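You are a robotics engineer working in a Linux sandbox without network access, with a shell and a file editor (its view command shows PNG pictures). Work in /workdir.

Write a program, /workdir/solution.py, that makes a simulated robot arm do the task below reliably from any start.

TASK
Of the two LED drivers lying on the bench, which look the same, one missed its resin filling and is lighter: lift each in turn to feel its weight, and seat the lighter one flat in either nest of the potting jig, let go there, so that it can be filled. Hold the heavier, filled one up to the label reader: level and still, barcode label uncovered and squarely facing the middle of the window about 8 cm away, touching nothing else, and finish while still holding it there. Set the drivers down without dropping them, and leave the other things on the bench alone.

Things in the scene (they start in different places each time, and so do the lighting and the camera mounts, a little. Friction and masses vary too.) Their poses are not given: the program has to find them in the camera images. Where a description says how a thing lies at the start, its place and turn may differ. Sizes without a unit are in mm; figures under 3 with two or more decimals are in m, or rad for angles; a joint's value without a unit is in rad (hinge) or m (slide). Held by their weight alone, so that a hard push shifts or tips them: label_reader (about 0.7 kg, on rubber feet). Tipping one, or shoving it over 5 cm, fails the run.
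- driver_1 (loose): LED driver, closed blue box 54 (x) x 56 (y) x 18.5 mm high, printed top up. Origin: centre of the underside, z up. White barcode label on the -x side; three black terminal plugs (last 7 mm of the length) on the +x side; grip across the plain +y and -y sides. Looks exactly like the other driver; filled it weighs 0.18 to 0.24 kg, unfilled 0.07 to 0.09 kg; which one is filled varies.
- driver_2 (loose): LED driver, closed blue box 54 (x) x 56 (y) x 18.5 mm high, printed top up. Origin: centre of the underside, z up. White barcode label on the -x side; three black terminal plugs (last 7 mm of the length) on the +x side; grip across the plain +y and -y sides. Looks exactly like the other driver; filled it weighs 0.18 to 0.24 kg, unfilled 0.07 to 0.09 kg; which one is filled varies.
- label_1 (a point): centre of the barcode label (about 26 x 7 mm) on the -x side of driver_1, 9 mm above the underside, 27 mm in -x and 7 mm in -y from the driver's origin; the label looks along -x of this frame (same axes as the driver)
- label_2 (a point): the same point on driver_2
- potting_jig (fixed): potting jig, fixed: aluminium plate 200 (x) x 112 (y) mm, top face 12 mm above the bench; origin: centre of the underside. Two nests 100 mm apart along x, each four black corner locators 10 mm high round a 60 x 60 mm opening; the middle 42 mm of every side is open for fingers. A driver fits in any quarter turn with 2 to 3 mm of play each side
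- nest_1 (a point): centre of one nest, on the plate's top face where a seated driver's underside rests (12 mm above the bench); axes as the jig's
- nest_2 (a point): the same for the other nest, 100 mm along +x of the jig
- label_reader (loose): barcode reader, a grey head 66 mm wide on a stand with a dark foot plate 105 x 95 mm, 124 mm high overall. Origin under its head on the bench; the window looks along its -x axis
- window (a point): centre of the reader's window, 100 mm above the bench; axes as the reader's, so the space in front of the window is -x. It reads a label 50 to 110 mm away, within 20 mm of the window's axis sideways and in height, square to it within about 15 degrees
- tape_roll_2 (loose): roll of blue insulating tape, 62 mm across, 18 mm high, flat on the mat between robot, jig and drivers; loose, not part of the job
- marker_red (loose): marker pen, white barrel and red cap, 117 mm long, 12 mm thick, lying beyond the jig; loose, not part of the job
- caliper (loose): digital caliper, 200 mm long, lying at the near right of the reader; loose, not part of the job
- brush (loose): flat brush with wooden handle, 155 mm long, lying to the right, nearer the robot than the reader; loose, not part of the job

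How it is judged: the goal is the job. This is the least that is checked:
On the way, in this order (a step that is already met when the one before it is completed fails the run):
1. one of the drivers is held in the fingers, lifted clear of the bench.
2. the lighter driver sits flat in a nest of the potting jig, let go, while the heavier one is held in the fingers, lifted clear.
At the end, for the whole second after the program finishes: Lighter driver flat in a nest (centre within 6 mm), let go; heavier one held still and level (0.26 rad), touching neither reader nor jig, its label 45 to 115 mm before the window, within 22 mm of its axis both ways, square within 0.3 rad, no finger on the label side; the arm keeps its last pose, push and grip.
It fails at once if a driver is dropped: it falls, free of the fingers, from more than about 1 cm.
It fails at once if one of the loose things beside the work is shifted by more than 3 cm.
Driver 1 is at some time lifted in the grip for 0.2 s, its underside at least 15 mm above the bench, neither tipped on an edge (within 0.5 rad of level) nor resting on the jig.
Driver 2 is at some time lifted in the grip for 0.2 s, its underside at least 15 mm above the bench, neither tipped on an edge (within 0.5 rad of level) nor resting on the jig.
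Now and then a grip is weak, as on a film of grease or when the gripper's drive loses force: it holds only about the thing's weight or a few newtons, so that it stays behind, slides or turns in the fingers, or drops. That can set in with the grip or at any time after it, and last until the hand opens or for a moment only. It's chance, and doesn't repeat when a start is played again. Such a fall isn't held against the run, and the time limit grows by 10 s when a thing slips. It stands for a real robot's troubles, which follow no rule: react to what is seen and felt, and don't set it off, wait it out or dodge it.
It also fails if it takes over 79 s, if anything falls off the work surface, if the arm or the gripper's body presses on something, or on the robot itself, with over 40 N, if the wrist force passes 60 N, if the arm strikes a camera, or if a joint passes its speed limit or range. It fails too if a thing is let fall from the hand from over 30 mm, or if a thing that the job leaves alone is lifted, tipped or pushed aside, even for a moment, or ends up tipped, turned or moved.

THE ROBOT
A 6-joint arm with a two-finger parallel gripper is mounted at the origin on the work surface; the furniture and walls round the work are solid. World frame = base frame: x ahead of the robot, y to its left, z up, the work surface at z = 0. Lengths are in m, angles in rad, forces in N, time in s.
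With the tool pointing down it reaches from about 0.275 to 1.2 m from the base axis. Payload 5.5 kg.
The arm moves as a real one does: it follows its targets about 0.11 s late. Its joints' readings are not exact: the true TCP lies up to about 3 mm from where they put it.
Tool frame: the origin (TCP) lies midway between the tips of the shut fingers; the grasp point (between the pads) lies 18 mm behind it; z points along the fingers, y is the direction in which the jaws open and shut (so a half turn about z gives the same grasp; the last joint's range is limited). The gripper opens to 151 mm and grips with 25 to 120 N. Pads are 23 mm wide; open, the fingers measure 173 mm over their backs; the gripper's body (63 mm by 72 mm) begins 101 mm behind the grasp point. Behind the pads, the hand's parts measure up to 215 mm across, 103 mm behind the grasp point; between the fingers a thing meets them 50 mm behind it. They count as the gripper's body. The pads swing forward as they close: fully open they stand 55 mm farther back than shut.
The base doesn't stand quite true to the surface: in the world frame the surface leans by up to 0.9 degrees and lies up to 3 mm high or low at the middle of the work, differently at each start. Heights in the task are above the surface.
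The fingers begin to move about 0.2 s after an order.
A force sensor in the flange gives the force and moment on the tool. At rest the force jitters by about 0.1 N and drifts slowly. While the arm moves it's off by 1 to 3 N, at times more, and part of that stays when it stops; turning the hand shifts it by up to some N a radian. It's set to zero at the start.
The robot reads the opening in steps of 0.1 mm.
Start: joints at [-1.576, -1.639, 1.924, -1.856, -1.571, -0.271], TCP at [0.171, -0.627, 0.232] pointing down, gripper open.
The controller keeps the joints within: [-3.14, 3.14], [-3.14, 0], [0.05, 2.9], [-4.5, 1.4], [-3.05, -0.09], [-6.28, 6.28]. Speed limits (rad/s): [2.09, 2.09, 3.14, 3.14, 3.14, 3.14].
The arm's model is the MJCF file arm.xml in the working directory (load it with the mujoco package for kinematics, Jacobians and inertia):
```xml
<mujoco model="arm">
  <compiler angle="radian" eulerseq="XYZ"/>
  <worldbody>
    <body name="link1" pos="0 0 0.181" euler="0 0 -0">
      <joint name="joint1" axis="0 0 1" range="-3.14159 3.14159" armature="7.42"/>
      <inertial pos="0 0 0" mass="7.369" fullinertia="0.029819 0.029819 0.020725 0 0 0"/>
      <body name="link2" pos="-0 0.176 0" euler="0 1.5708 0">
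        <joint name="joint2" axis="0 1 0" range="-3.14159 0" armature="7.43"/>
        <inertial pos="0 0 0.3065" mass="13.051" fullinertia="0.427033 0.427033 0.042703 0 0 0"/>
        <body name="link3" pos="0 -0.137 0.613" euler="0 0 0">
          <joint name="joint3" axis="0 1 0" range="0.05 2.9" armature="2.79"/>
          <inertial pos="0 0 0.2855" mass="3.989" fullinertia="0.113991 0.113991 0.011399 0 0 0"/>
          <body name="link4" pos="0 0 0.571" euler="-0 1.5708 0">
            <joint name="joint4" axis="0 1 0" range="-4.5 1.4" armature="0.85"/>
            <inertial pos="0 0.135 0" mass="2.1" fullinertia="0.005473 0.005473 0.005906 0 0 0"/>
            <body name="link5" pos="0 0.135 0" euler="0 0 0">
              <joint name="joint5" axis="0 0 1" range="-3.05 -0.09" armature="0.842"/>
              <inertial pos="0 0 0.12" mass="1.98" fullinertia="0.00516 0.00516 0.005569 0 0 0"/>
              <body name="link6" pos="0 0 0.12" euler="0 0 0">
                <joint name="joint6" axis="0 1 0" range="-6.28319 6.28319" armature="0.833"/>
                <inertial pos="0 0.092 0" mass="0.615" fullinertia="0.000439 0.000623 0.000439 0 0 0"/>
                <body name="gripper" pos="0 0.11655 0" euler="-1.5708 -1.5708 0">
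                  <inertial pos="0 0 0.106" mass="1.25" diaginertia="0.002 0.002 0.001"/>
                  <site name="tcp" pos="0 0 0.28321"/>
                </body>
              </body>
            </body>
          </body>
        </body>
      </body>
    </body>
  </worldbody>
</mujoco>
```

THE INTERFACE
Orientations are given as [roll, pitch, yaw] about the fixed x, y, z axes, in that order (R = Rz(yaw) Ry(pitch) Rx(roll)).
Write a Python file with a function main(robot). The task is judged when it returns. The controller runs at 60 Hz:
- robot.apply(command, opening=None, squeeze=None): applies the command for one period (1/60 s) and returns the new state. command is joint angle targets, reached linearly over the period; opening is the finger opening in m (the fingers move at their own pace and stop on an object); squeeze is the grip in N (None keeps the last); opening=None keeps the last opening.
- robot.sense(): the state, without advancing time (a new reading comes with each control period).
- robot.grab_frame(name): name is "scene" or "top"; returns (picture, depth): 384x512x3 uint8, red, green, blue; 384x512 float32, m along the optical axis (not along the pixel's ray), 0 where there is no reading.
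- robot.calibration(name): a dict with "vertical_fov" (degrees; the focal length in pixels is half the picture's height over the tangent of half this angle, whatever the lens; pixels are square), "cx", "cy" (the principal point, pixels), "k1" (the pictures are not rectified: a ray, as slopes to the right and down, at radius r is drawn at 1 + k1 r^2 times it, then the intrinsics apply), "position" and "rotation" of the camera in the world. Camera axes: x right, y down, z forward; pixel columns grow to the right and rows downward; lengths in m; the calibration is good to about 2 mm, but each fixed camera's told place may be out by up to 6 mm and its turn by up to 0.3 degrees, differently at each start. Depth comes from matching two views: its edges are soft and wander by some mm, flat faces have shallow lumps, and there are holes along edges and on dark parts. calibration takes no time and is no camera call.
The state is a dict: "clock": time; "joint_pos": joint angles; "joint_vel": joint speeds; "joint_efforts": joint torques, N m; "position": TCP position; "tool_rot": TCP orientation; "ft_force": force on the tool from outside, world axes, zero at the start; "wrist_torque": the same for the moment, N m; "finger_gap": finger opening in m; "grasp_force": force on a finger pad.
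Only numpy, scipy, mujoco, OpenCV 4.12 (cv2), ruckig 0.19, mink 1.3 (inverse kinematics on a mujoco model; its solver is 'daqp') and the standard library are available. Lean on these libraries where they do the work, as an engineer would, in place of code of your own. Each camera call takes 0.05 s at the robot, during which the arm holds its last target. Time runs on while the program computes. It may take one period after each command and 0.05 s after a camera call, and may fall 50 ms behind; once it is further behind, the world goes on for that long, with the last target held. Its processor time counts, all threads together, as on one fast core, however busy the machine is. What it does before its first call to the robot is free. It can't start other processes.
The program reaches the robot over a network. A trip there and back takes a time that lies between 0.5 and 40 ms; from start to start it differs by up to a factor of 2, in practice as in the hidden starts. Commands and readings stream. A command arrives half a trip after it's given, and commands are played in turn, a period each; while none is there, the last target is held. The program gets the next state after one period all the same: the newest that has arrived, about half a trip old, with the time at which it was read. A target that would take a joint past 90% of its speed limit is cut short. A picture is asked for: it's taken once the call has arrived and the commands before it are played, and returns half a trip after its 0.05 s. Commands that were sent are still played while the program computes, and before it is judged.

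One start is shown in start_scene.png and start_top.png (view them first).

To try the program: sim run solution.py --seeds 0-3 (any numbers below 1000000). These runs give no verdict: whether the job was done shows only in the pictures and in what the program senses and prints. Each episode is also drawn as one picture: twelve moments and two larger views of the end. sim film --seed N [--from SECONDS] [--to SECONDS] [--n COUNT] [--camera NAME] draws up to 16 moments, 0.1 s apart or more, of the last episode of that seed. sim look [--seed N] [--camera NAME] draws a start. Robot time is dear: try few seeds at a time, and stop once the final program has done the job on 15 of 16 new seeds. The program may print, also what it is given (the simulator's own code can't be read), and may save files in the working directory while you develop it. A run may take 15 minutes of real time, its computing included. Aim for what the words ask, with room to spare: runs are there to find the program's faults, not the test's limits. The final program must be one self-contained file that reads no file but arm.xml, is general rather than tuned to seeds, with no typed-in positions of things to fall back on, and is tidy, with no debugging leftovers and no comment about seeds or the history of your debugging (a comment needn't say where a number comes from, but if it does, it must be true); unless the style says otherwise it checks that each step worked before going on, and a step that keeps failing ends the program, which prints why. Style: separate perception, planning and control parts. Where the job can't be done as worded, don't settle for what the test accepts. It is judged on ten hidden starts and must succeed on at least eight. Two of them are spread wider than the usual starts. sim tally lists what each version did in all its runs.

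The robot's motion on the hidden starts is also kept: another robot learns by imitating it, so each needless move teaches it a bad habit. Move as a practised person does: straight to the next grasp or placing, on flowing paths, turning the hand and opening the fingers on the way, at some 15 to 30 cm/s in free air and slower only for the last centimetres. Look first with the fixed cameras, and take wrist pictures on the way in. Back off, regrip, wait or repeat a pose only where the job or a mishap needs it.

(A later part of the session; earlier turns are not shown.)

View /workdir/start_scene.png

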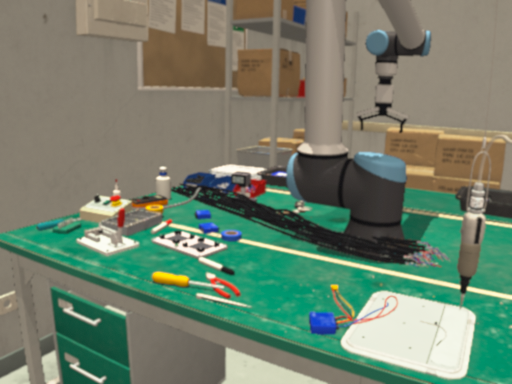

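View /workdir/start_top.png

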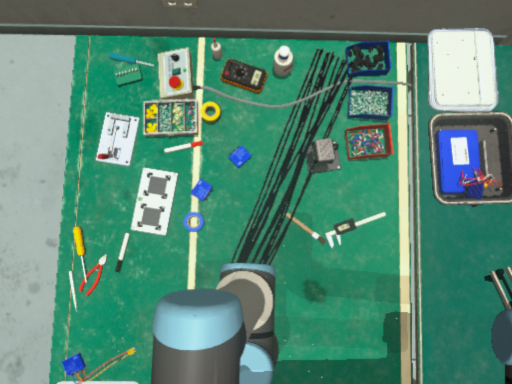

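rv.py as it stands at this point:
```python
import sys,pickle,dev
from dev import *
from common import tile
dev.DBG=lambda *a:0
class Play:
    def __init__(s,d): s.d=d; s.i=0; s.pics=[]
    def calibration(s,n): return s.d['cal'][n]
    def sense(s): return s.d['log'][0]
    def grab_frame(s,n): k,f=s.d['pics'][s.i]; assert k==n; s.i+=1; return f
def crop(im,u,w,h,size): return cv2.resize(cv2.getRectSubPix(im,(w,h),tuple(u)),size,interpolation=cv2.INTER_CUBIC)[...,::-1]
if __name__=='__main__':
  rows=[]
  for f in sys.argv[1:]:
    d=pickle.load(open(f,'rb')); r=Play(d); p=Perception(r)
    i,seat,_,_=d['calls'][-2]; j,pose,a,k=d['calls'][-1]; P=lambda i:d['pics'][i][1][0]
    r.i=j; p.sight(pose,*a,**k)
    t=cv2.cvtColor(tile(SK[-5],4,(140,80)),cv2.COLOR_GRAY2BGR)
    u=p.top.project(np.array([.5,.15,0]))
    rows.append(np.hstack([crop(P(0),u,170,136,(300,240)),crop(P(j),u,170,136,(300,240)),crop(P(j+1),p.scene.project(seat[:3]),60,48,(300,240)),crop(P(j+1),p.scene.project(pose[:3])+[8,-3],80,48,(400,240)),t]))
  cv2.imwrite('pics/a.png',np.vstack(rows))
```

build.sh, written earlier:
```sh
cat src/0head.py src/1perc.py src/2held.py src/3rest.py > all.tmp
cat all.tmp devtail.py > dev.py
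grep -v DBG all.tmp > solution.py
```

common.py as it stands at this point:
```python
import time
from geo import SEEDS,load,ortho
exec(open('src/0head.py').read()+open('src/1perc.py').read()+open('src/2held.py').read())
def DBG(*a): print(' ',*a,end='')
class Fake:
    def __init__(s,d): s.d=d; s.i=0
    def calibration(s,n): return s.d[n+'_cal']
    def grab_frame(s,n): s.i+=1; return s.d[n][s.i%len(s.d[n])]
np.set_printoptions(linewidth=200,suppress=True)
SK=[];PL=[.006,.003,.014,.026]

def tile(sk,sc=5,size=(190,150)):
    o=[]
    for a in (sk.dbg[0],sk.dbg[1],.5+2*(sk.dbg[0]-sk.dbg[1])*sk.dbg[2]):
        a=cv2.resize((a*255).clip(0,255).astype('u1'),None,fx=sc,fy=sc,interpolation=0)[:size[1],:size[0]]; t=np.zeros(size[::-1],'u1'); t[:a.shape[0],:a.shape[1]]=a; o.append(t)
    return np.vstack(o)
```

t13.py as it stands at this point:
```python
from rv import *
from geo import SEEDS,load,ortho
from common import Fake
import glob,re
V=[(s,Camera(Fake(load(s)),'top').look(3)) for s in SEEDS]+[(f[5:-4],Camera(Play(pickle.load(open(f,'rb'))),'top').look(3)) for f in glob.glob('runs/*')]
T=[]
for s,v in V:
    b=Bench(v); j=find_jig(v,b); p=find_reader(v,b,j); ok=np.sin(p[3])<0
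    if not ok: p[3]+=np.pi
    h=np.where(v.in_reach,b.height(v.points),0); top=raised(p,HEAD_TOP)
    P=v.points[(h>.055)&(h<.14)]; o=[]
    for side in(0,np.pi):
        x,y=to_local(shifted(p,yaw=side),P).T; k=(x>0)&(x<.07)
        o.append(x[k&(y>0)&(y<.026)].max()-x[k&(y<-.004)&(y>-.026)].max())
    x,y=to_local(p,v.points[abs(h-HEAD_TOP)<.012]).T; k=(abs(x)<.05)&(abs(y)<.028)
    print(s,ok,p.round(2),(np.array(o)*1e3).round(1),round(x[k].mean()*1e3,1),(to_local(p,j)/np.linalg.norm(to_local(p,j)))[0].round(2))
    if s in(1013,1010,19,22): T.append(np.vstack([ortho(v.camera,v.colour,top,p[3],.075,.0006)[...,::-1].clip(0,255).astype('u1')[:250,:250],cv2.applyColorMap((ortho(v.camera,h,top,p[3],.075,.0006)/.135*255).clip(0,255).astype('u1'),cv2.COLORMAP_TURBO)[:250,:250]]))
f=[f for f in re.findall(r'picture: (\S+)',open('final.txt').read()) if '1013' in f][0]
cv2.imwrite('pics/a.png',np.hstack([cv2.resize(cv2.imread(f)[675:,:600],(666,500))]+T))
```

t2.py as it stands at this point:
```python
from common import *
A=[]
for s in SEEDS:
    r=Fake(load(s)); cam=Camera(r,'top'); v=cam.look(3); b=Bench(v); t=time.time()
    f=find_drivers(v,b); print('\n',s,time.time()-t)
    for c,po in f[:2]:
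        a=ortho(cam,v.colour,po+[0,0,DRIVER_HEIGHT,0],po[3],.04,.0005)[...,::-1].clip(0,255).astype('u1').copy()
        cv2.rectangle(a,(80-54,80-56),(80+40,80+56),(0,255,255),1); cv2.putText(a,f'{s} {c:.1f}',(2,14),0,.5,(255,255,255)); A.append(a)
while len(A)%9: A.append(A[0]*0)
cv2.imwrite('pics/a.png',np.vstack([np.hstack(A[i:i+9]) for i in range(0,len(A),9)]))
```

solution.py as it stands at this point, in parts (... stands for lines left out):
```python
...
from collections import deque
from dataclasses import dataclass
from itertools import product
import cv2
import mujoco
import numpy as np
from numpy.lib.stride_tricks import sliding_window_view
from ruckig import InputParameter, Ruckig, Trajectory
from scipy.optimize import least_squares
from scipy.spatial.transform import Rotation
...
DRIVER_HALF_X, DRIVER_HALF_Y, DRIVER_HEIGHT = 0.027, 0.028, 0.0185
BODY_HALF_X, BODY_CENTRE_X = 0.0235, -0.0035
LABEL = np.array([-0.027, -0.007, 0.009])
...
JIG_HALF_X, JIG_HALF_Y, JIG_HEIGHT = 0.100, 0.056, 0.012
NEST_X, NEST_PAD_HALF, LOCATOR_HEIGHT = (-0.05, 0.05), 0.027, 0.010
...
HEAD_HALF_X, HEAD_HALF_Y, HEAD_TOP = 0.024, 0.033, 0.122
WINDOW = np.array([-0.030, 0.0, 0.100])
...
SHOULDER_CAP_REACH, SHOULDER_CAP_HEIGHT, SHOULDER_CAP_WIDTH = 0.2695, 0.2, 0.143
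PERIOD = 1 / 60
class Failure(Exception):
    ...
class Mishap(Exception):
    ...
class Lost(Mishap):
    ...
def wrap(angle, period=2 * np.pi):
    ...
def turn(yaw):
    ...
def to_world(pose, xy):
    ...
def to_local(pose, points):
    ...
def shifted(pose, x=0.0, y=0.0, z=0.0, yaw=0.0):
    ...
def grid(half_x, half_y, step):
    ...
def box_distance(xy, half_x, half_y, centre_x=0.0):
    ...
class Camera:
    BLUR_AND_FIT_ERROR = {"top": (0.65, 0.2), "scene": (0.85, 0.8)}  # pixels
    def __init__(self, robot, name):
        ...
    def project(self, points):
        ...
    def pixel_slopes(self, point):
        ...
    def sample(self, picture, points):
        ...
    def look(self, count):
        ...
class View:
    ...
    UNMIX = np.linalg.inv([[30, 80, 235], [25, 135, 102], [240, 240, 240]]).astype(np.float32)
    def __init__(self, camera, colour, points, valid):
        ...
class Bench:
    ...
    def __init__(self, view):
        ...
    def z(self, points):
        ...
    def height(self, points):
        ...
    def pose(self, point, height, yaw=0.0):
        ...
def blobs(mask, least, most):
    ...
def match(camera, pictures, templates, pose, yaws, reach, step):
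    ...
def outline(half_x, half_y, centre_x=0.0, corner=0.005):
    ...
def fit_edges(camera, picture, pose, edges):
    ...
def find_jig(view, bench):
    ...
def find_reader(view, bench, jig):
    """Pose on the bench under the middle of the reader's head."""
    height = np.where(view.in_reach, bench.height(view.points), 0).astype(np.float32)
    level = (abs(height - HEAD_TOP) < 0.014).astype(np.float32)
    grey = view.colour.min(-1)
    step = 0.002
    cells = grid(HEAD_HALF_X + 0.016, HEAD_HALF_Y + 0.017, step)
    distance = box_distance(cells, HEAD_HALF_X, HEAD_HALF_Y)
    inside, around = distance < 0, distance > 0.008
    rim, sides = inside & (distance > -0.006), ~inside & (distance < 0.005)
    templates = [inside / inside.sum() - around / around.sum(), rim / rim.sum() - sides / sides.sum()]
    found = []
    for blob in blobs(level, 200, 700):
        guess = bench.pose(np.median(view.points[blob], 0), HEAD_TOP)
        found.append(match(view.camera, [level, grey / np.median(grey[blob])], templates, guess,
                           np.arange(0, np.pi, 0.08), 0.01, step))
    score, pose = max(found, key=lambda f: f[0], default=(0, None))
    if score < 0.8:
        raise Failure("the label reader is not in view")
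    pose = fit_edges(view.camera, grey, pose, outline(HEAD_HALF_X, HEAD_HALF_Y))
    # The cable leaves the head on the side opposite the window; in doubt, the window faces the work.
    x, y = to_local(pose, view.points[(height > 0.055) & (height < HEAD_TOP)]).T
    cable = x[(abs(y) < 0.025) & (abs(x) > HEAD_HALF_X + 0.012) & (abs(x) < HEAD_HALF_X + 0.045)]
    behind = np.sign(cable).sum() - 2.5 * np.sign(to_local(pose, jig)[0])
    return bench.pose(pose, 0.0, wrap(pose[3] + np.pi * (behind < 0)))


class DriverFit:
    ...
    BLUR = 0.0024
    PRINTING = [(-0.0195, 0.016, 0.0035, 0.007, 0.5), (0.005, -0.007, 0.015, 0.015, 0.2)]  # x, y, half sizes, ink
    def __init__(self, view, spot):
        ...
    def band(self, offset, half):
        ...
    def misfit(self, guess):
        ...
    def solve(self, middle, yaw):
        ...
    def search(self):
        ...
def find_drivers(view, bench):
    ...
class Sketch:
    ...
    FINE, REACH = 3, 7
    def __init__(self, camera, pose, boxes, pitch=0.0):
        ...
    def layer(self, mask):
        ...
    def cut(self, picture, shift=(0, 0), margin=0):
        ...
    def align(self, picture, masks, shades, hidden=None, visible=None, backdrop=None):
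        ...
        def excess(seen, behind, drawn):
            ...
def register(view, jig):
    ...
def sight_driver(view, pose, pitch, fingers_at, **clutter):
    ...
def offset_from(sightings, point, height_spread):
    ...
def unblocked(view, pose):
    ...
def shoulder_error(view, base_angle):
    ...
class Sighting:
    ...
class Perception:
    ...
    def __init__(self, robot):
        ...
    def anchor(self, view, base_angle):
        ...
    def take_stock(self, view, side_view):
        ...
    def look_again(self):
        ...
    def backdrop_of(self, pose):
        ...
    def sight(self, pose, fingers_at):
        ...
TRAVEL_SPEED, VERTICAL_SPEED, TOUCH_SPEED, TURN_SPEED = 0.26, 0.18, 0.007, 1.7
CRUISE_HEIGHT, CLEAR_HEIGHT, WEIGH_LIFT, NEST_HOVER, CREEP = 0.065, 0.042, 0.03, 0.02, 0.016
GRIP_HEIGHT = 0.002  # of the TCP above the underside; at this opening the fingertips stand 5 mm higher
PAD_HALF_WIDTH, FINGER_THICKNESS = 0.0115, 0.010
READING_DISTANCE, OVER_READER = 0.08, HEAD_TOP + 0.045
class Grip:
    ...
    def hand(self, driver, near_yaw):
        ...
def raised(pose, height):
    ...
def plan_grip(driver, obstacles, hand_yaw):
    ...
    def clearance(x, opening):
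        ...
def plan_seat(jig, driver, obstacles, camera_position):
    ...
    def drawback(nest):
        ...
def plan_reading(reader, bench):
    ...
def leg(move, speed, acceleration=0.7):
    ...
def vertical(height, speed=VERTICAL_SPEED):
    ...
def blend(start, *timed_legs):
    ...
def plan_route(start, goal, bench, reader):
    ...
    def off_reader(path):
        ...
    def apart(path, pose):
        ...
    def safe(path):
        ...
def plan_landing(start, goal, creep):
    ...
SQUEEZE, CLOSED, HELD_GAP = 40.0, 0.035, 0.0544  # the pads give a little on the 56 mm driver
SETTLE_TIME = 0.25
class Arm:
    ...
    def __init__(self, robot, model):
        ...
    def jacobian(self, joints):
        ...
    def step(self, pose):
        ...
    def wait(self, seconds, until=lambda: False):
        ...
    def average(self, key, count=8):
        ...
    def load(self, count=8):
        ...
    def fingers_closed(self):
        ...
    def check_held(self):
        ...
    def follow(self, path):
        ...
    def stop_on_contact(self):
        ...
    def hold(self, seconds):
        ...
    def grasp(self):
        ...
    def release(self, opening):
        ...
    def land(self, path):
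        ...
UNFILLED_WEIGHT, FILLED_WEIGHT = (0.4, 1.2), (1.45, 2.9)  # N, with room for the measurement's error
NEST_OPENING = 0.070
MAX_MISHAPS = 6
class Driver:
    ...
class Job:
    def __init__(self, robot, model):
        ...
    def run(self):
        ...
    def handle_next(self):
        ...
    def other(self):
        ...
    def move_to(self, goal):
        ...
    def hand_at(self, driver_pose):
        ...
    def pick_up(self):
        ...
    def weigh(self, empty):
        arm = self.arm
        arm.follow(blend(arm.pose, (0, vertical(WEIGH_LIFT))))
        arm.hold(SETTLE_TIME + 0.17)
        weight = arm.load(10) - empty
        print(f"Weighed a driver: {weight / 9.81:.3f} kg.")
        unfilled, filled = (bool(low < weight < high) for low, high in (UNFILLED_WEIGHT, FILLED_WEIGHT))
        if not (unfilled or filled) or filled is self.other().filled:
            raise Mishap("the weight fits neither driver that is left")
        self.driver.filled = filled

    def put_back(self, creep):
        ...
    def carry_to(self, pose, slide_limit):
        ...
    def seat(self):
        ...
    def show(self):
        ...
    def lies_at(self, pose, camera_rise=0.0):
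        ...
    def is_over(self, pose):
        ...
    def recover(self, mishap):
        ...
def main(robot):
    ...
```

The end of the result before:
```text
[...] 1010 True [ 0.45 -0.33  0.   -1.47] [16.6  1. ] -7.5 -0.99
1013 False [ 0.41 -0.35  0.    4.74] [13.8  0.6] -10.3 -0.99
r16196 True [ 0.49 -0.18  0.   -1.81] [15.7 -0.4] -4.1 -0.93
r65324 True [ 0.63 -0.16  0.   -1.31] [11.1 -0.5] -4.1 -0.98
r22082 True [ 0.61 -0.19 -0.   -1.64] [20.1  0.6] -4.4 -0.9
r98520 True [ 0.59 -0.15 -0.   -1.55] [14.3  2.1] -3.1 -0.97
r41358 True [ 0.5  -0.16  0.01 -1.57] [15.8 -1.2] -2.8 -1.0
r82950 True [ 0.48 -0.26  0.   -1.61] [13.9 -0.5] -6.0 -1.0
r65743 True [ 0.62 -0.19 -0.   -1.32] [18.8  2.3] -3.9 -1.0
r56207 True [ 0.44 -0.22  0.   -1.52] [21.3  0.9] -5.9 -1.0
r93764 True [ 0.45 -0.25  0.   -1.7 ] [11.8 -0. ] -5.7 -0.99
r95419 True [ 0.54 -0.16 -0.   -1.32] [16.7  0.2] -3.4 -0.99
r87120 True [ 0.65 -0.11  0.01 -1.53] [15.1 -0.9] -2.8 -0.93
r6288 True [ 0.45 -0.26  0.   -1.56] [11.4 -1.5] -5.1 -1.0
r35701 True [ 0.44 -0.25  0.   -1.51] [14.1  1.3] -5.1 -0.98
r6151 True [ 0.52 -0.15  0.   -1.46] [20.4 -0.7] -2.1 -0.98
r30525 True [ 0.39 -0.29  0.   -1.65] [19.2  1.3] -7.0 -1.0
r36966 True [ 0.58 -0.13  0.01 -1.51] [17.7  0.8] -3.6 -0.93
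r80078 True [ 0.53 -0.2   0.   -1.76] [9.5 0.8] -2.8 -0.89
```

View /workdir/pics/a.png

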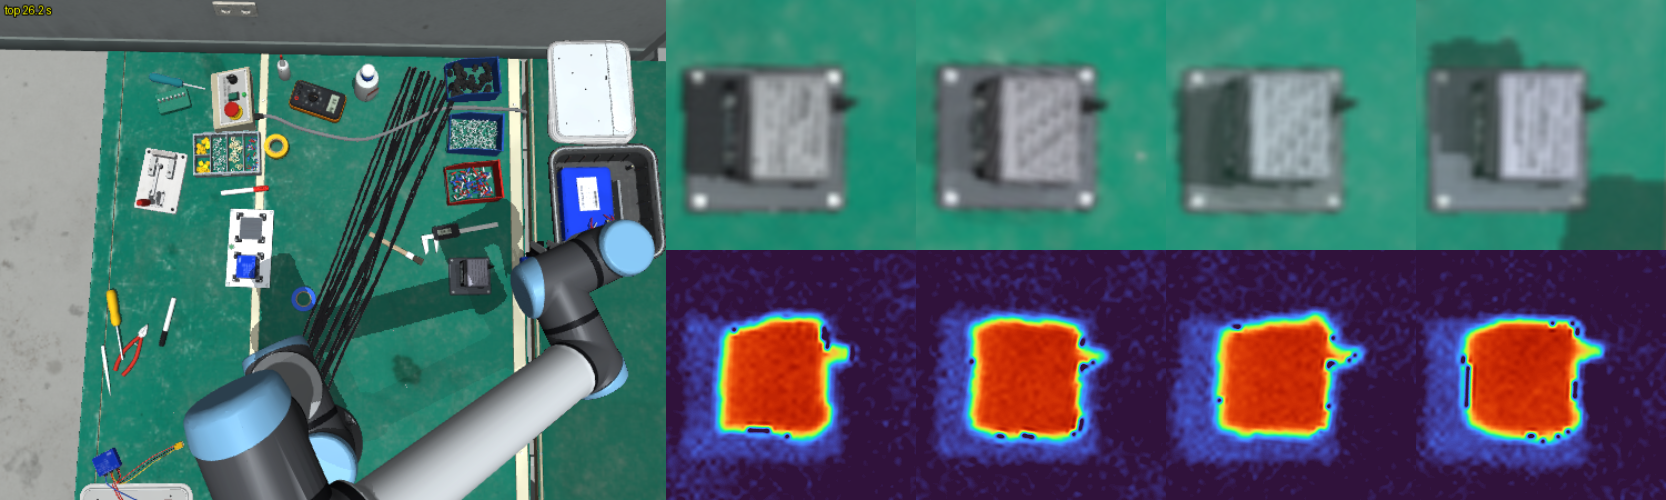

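```bash
cd /workdir; python - <<'E'
s=open('src/1perc.py').read()
a=s.index("    # The cable leaves"); b=s.index("    return bench.pose(pose, 0.0, wrap")
s=s[:a]+'''    head = view.points[(height > 0.055) & (height < HEAD_TOP + 0.018)]

    def cable_length(yaw):
        """How far the +y half of a face of the head sticks out beyond its -y half."""
        x, y = to_local(shifted(pose, yaw=yaw), head).T
        face = (x < 0.07) & (abs(y) < 0.026)
        return x[face & (y > 0)].max(initial=0) - x[face & (y < -0.004)].max(initial=0)

    # The cable leaves the head on the side opposite the window; in doubt, the window faces the work.
    behind = cable_length(0) - cable_length(np.pi) - 0.006 * np.sign(to_local(pose, jig)[0])
'''+s[b:]
open('src/1perc.py','w').write(s)
E
sh build.sh; python t13.py | awk '{print $2}' | sort | uniq -c
for r in 1013 2000-2007 2008-2015; do sim run solution.py --seeds $r; done > final2.txt; grep -Ev 'printed|drawn' final2.txt | sed -E 's/\(forces.*limit\)//; s/Done:.*/Done/' | tr -d '\n' | sed 's/seed /\nseed /g; s/  */ /g; s/Weighed a driver://g'
python - <<'E'
import re,cv2,numpy as np
fs=re.findall(r'picture: (\S+)',open('final2.txt').read()); T=[]
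for f in fs:
    im=cv2.imread(f); b=cv2.convertScaleAbs(im[675:],alpha=1.5)
    t=np.hstack([cv2.resize(b[100:340,130:457],(409,300),interpolation=cv2.INTER_CUBIC),cv2.resize(b[180:300,815:965],(375,300),interpolation=cv2.INTER_CUBIC)]); cv2.putText(t,f[-8:-4],(3,18),0,.6,(0,255,255),2); T.append(t)
T.append(T[0]*0)
for k,(a,b) in enumerate(((0,8),(8,18))): cv2.imwrite(f'pics/f{k}.png',np.vstack([np.hstack(T[i:i+2]) for i in range(a,b,2)]))
E
```

View /workdir/pics/f0.png

View /workdir/pics/f1.png

```text
     38 True

seed 1013: ran (22.44 s, 0.33 s of it while the program computed) peaks : {'wrist_N': 10.23, 'joint_speed': 0.44}  0.194 kg.  0.084 kg. Done1 run
seed 2000: ran (17.82 s, 0.41 s of it while the program computed) peaks : {'wrist_N': 11.8, 'joint_speed': 0.61}  0.084 kg.  0.199 kg. Done
seed 2001: ran (17.47 s, 0.4 s of it while the program computed) peaks : {'wrist_N': 13.02, 'joint_speed': 0.51}  0.086 kg.  0.210 kg. Done
seed 2002: ran (18.02 s, 0.32 s of it while the program computed) peaks : {'wrist_N': 11.1, 'joint_speed': 0.71}  0.081 kg.  0.218 kg. Done
seed 2003: ran (17.19 s, 0.33 s of it while the program computed) peaks : {'wrist_N': 12.47, 'joint_speed': 0.49}  0.087 kg.  0.222 kg. Done
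seed 2004: ran (25.01 s, 0.37 s of it while the program computed) peaks : {'wrist_N': 11.19, 'joint_speed': 0.46}  0.229 kg.  0.081 kg. Mishap: the driver is slipping in the fingers. Done
seed 2005: ran (21.98 s, 0.32 s of it while the program computed) peaks : {'wrist_N': 12.69, 'joint_speed': 0.61}  0.209 kg.  0.074 kg. Done
seed 2006: ran (22.92 s, 0.35 s of it while the program computed) peaks : {'wrist_N': 12.5, 'joint_speed': 0.48} Mishap: the driver is slipping in the fingers.  0.088 kg.  0.196 kg. Done
seed 2007: ran (21.67 s, 0.37 s of it while the program computed) peaks : {'wrist_N': 11.97, 'joint_speed': 0.66}  0.208 kg.  0.081 kg. Done8 run
seed 2008: ran (18.02 s, 0.38 s of it while the program computed) peaks : {'wrist_N': 12.23, 'joint_speed': 0.49}  0.084 kg.  0.193 kg. Done
seed 2009: ran (22.24 s, 0.38 s of it while the program computed) peaks : {'wrist_N': 10.93, 'joint_speed': 0.61}  0.218 kg.  0.077 kg. Done
seed 2010: ran (17.47 s, 0.37 s of it while the program computed) peaks : {'wrist_N': 13.21, 'joint_speed': 0.37}  0.084 kg.  0.210 kg. Done
seed 2011: ran (17.24 s, 0.36 s of it while the program computed) peaks : {'wrist_N': 13.2, 'joint_speed': 0.41}  0.081 kg.  0.228 kg. Done
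seed 2012: ran (22.76 s, 0.4 s of it while the program computed) peaks : {'wrist_N': 13.22, 'joint_speed': 0.69}  0.242 kg.  0.083 kg. Done
seed 2013: ran (23.22 s, 0.39 s of it while the program computed) peaks : {'wrist_N': 13.63, 'joint_speed': 0.58}  0.234 kg.  0.086 kg. Done
seed 2014: ran (17.68 s, 0.4 s of it while the program computed) peaks : {'wrist_N': 12.69, 'joint_speed': 0.62}  0.087 kg.  0.226 kg. Done
seed 2015: ran (21.35 s, 0.39 s of it while the program computed) peaks : {'wrist_N': 13.04, 'joint_speed': 0.36}  0.208 kg.  0.090 kg. Done8 run
```

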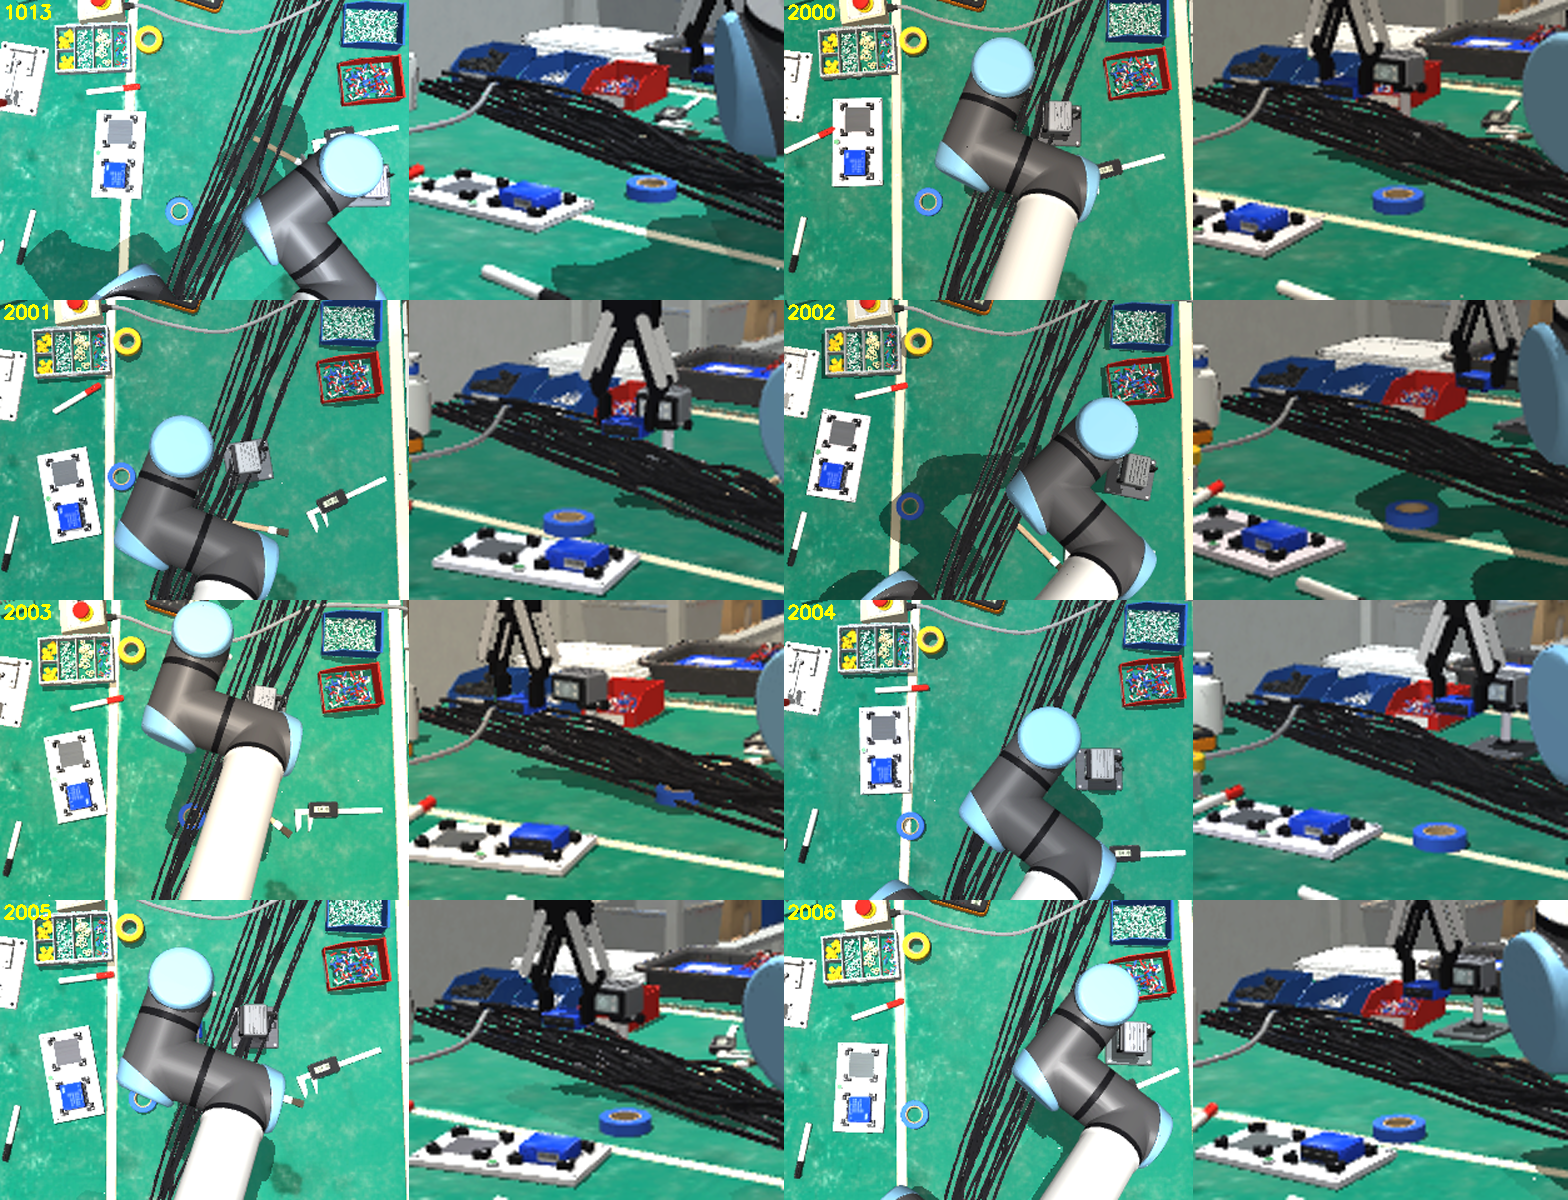

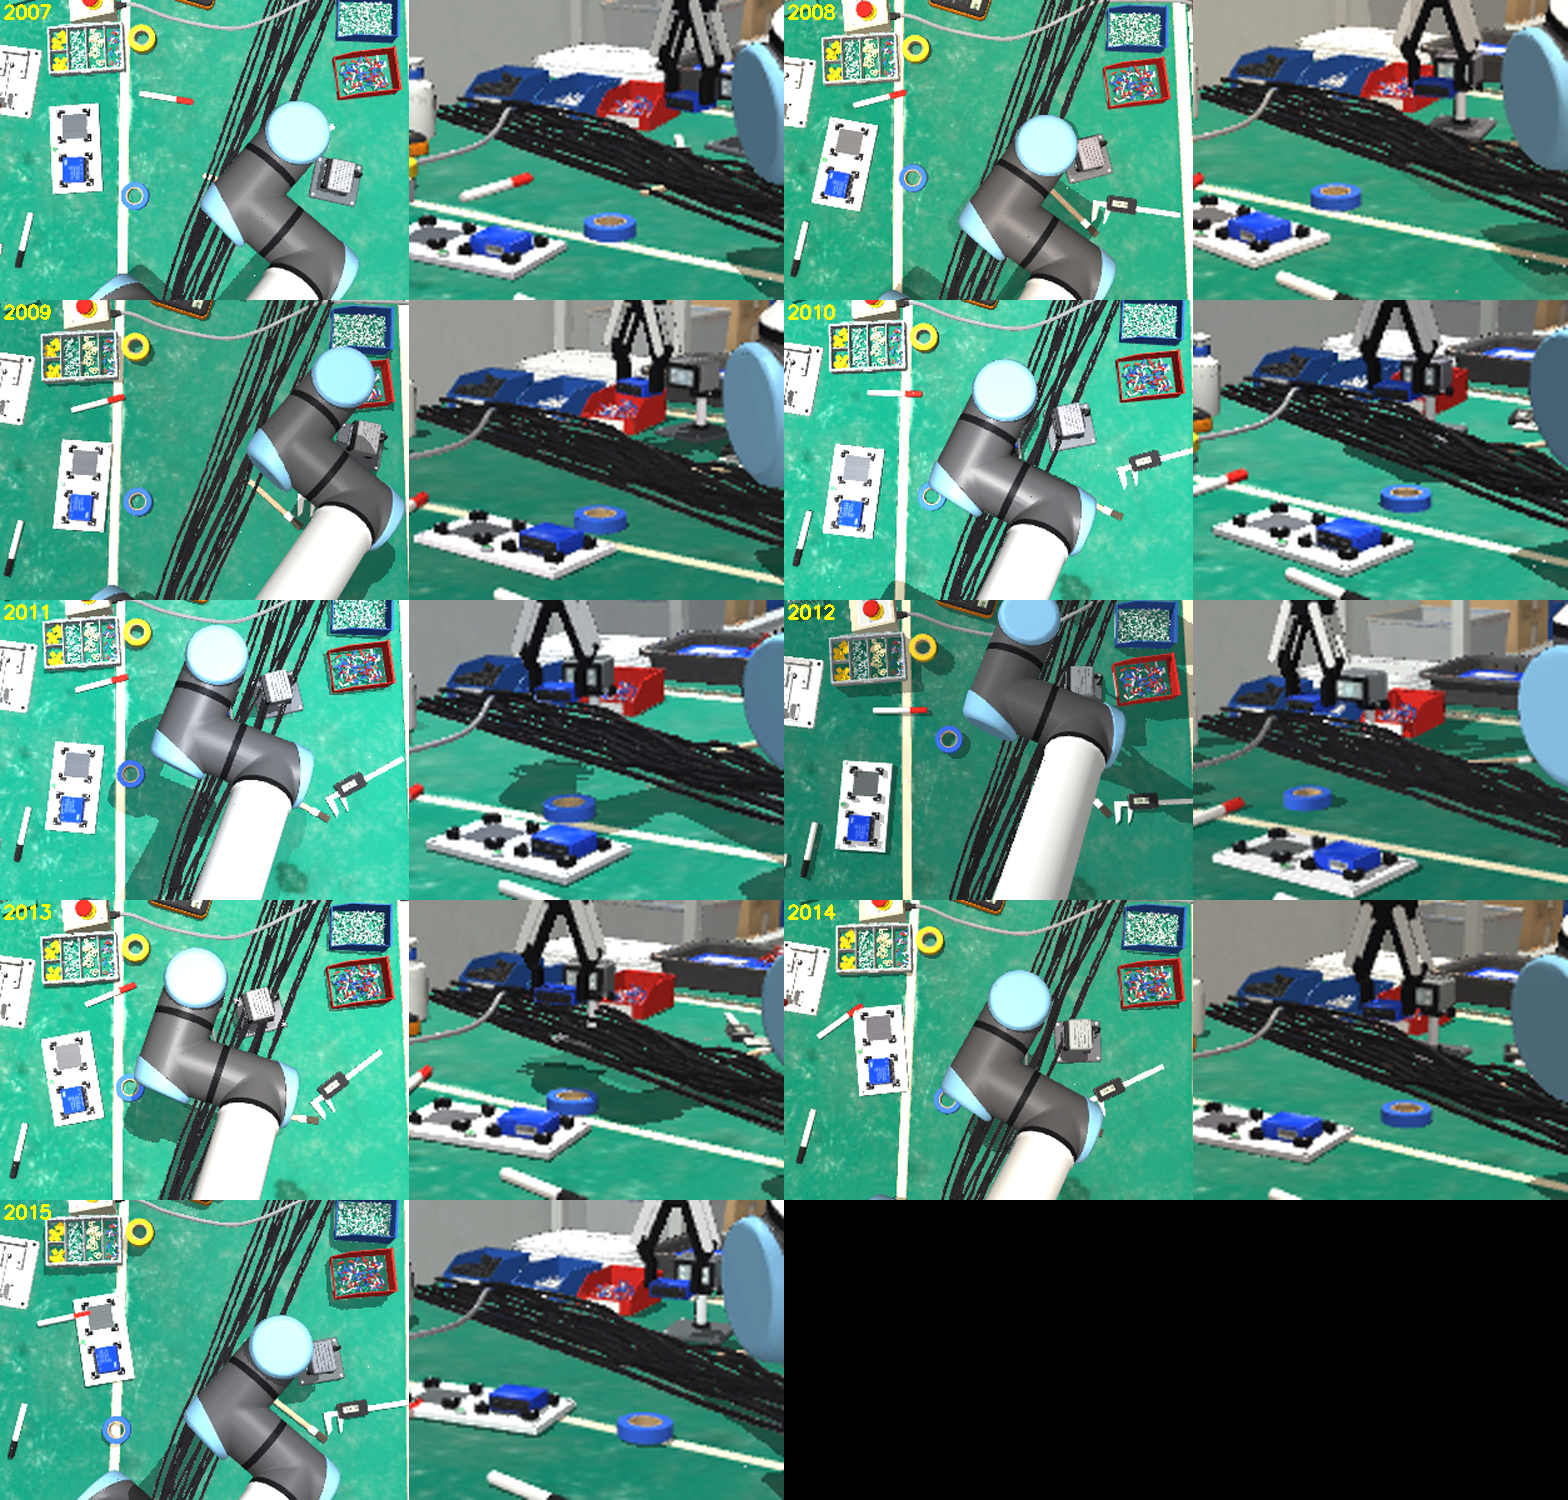

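```bash
cd /workdir; for s in $(seq 2000 2015); do sim film --seed $s --n 2 --camera top; done > films.txt; python - <<'E'
import re,cv2,numpy as np
T=[]
for f in re.findall(r'picture: (\S+)',open('films.txt').read()):
    im=cv2.imread(f); h=im.shape[0]; w=h*4//3; a,b=(im[:,k*w:(k+1)*w].max(-1) for k in(0,1))
    T.append(cv2.resize(cv2.convertScaleAbs(np.dstack([b,b,a]),alpha=1.5)[int(h*.22):int(h*.75),int(w*.2):int(w*.8)],(400,270),interpolation=cv2.INTER_CUBIC))
print(im.shape); cv2.imwrite('pics/a.png',np.vstack([np.hstack(T[i:i+4]) for i in range(0,16,4)]))
E
sim tally | tail -8; sed -n '1,45p' solution.py; sed -n '/^    def seat/,$p' solution.py
```

View /workdir/pics/a.png

```text
(450, 1200, 3)
version 5, inj.py: 1 runs, on seeds 23; peak wrist force 42 N, highest fall 1 mm, largest shift of a thing to be left alone 239 mm
version 6, dev.py: 3 runs, on seeds 11,24-25; peak wrist force 20 N, highest fall 1 mm, largest shift of a thing to be left alone 320 mm
version 7, inj.py: 1 runs, on seeds 17; peak wrist force 18 N, highest fall 1 mm, largest shift of a thing to be left alone 276 mm
version 8, dev.py: 6 runs, on seeds 100-105; peak wrist force 39 N, highest fall 1 mm, largest shift of a thing to be left alone 353 mm
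version 9, dev.py: 8 runs, on seeds 106-113; peak wrist force 15 N, highest fall 1 mm, largest shift of a thing to be left alone 333 mm
version 10, inj.py: 2 runs, on seeds 120-121; peak wrist force 14 N, highest fall 74 mm, largest shift of a thing to be left alone 436 mm
version 11, solution.py: 16 runs, on seeds 1000-1015; peak wrist force 19 N, highest fall 2 mm, largest shift of a thing to be left alone 526 mm
version 12, solution.py as it stands: 17 runs, on seeds 1013,2000-2015; peak wrist force 14 N, highest fall 1 mm, largest shift of a thing to be left alone 417 mm
"""Weigh two LED drivers, seat the lighter in the potting jig and show the heavier to the label reader.

Parts: perception (pictures to poses), planning (poses to hand paths), control (paths to joint
targets, grip and touch), and the job that ties them together.
A pose is an array [x, y, z, yaw]. The hand always points down; its yaw is that of the tool's x axis.
"""
from collections import deque
from dataclasses import dataclass
from itertools import product

import cv2
import mujoco
import numpy as np
from numpy.lib.stride_tricks import sliding_window_view
from ruckig import InputParameter, Ruckig, Trajectory
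from scipy.optimize import least_squares
from scipy.spatial.transform import Rotation

cv2.setNumThreads(1)

# Driver, in its own frame. The blue body ends where the plugs begin.
DRIVER_HALF_X, DRIVER_HALF_Y, DRIVER_HEIGHT = 0.027, 0.028, 0.0185
BODY_HALF_X, BODY_CENTRE_X = 0.0235, -0.0035
LABEL = np.array([-0.027, -0.007, 0.009])
# Jig.
JIG_HALF_X, JIG_HALF_Y, JIG_HEIGHT = 0.100, 0.056, 0.012
NEST_X, NEST_PAD_HALF, LOCATOR_HEIGHT = (-0.05, 0.05), 0.027, 0.010
# Reader, about the middle of its head.
HEAD_HALF_X, HEAD_HALF_Y, HEAD_TOP = 0.024, 0.033, 0.122
WINDOW = np.array([-0.030, 0.0, 0.100])
# Front edge of the cap on the arm's shoulder, as measured in the top camera's pictures.
SHOULDER_CAP_REACH, SHOULDER_CAP_HEIGHT, SHOULDER_CAP_WIDTH = 0.2695, 0.2, 0.143
PERIOD = 1 / 60


class Failure(Exception):
    """A step of the job cannot be completed."""


class Mishap(Exception):
    """A step went wrong and can be tried again."""


class Lost(Mishap):
    """The driver is not where it should be, so it has to be looked for."""
    def seat(self):
        arm = self.arm
        seat = plan_seat(self.eyes.jig, self.driver.pose, self.eyes.obstacles, self.eyes.top.position)
        hover = self.carry_to(raised(seat, NEST_HOVER), slide_limit=0.006)
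        goal = self.hand_at(seat) - np.r_[hover.offset, 0, 0]
        for nudge in (0.0, 0.002, -0.002, 0.0):
            arm.land(plan_landing(arm.pose, goal, CREEP))
            short = arm.pose[2] - goal[2]
            if short < 0.004 or self.lies_at(seat, hover.rise):
                arm.release(NEST_OPENING)
                self.driver.pose = seat
                if not self.lies_at(seat, hover.rise):
                    raise Lost("the driver does not lie flat in the nest")
                self.driver.seated = True
                return
            print("The driver came down on a locator; lining it up again.")
            seen = self.eyes.sight(raised(seat, short), self.grip.x)
            goal = shifted(goal - np.r_[seen.offset, 0, 0], nudge)
            arm.follow(blend(arm.pose, (0, vertical(CREEP - short))))
            arm.hold(SETTLE_TIME + 0.1)
        raise Lost("the driver does not go into the nest")

    def show(self):
        self.carry_to(plan_reading(self.eyes.reader, self.eyes.bench), slide_limit=0.011)

    def lies_at(self, pose, camera_rise=0.0):
        """Whether the driver under the hand is seen at the pose, given the cameras' height error there."""
        seen = self.eyes.sight(pose, self.grip.x)
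        return seen.found and np.linalg.norm(seen.offset) < 0.0045 and abs(seen.rise - camera_rise) < 0.0045

    def is_over(self, pose):
        return np.linalg.norm((self.hand_at(pose) - self.arm.pose) * [1, 1, 0, 0.05]) < 0.002

    def recover(self, mishap):
        """Set down what is still in the hand and, unless the driver is seen right under it, find it again."""
        arm = self.arm
        try:
            arm.hold(SETTLE_TIME + 0.1)
            if arm.holding:
                if not self.is_over(self.driver.home):
                    self.move_to(raised(self.hand_at(self.driver.home), WEIGH_LIFT))
                    arm.hold(SETTLE_TIME + 0.1)
                self.put_back(WEIGH_LIFT)
        except Mishap as another:
            print(f"Mishap: {another}.")
            if arm.holding:
                raise Failure("the driver cannot be set down") from another
        arm.release(self.grip.opening)
        if not isinstance(mishap, Lost) and self.is_over(self.driver.pose) and self.lies_at(self.driver.pose):
            return
        self.move_to(np.r_[self.lookout, OVER_READER, arm.pose[3]])
        arm.wait(SETTLE_TIME)
        self.eyes.look_again()
        other = self.other()
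        other.pose, self.driver.pose = sorted(self.eyes.drivers, key=lambda p: np.linalg.norm(p[:2] - other.pose[:2]))


def main(robot):
    model = mujoco.MjModel.from_xml_path("arm.xml")
    try:
        Job(robot, model).run()
    except Failure as failure:
        print(f"Stopped: {failure}.")
    else:
        print("Done: the lighter driver is in the jig and the heavier one is before the reader.")
```

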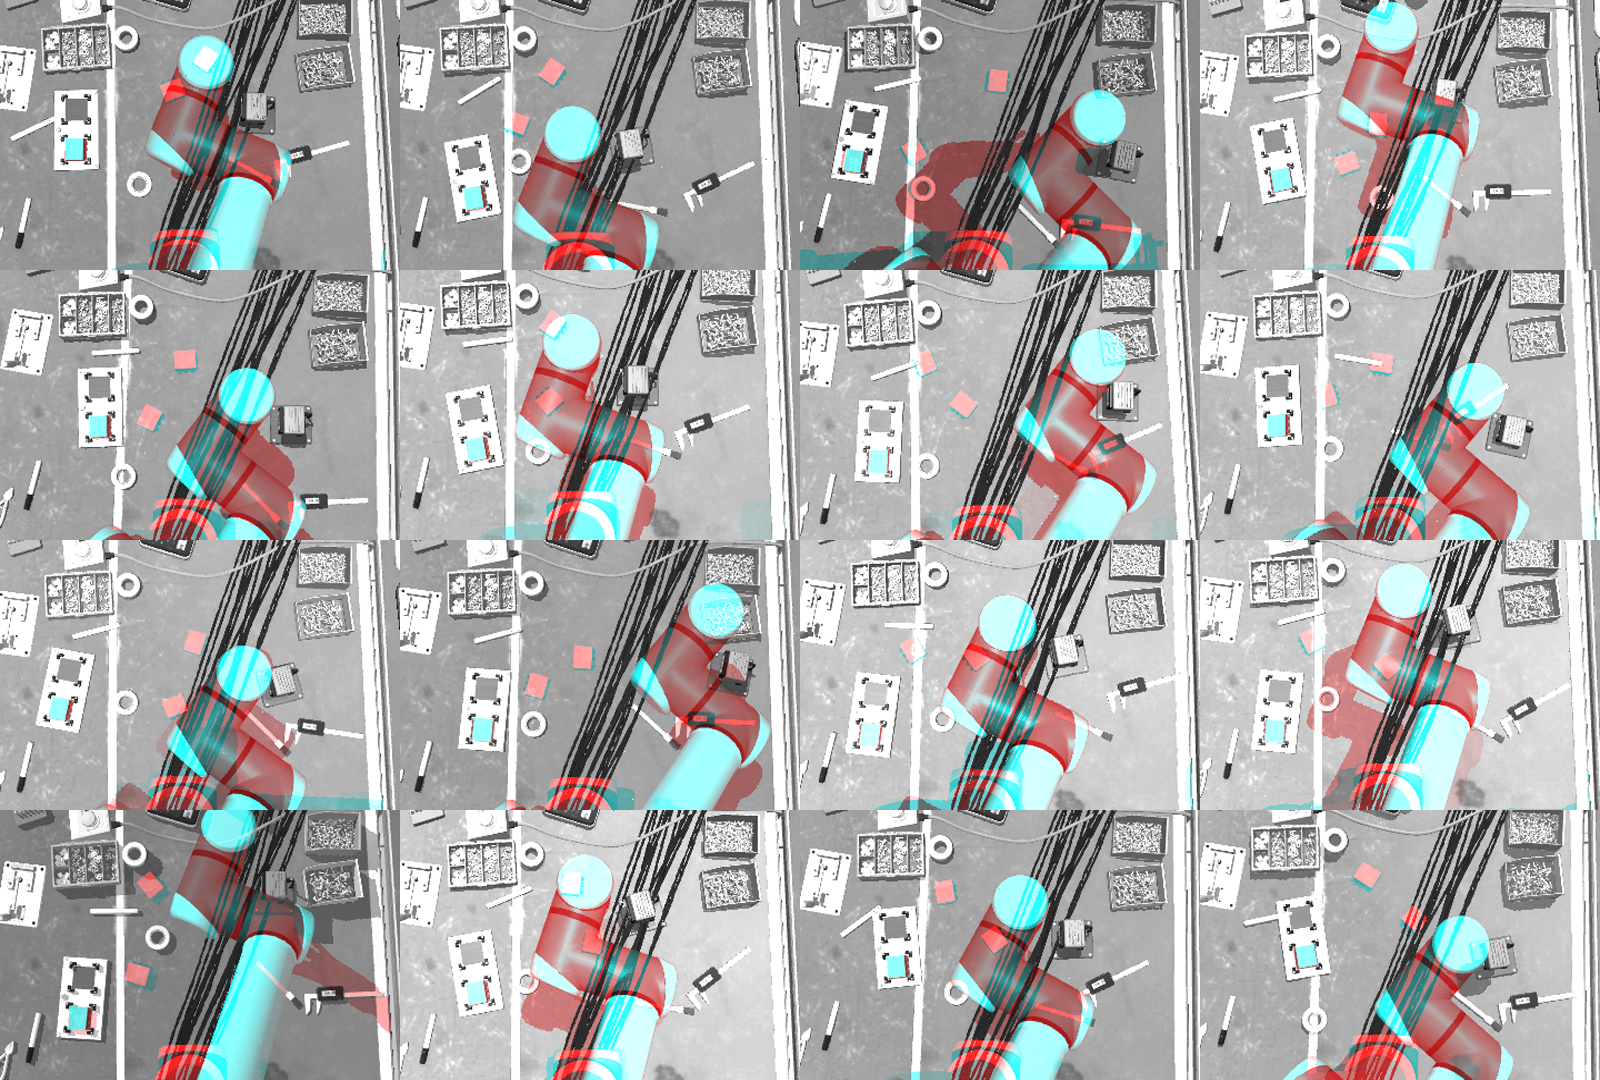

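```bash
cd /workdir; sim tally | head -6 | cut -c1-260; cat > t14.py <<'E'
from rv import *
for n,fs in(('v7 (tally 276)',['56207']),('v8 (353)',['35701','30525','87120','95419','82950','98520']),('v9 (333)',['65743','65324','36966','41358','6151','16196','93764','80078']),('v10 (436)',['22082','6288'])):
    o=[]
    for f in fs:
        d=pickle.load(open(f'runs/r{f}.pkl','rb')); p=Perception(Play(d)); end=d['calls'][-1][1]
        seat=[c[1] for c in d['calls'] if abs(c[1][2]-p.jig[2])<1e-4][-1]
        L=d['log']; G=[L[k]['position'] for k in range(20,len(L)) if L[k]['grasp_force']>30 and L[k-20]['finger_gap']>.07]
        g=[g for g in G if min(np.linalg.norm(x[:2]-g[:2]) for x in p.drivers)<.02][-1]
        h,l=sorted(p.drivers,key=lambda x:np.linalg.norm(x[:2]-g[:2])); o.append((round(1e3*np.linalg.norm((h-end)[:3])),round(1e3*np.linalg.norm((l-seat)[:3]))))
    print(n,'(heavy, light) travel:',o)
E
python t14.py
```

```text
version 1, cap.py: 21 runs, on seeds 0-2,4,6-7,9,11,14,16-25,1010,1013; peak wrist force 0 N, highest fall 0 mm, largest shift of a thing to be left alone 0 mm
version 2, exp.py: 1 runs, on seeds 0; peak wrist force 38 N, highest fall 1 mm, largest shift of a thing to be left alone 3 mm
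version 3, exp.py: 1 runs, on seeds 1; peak wrist force 2 N, highest fall 0 mm, largest shift of a thing to be left alone 0 mm
version 4, dev.py: 3 runs, on seeds 0,9,20; peak wrist force 17 N, highest fall 1 mm, largest shift of a thing to be left alone 394 mm
version 5, inj.py: 1 runs, on seeds 23; peak wrist force 42 N, highest fall 1 mm, largest shift of a thing to be left alone 239 mm
version 6, dev.py: 3 runs, on seeds 11,24-25; peak wrist force 20 N, highest fall 1 mm, largest shift of a thing to be left alone 320 mm
v7 (tally 276) (heavy, light) travel: [(278, 206)]
v8 (353) (heavy, light) travel: [(226, 335), (293, 170), (225, 289), (129, 194), (168, 222), (128, 353)]
v9 (333) (heavy, light) travel: [(173, 170), (110, 283), (147, 296), (152, 142), (167, 247), (187, 290), (270, 197), (225, 331)]
v10 (436) (heavy, light) travel: [(95, 215), (263, 436)]
```

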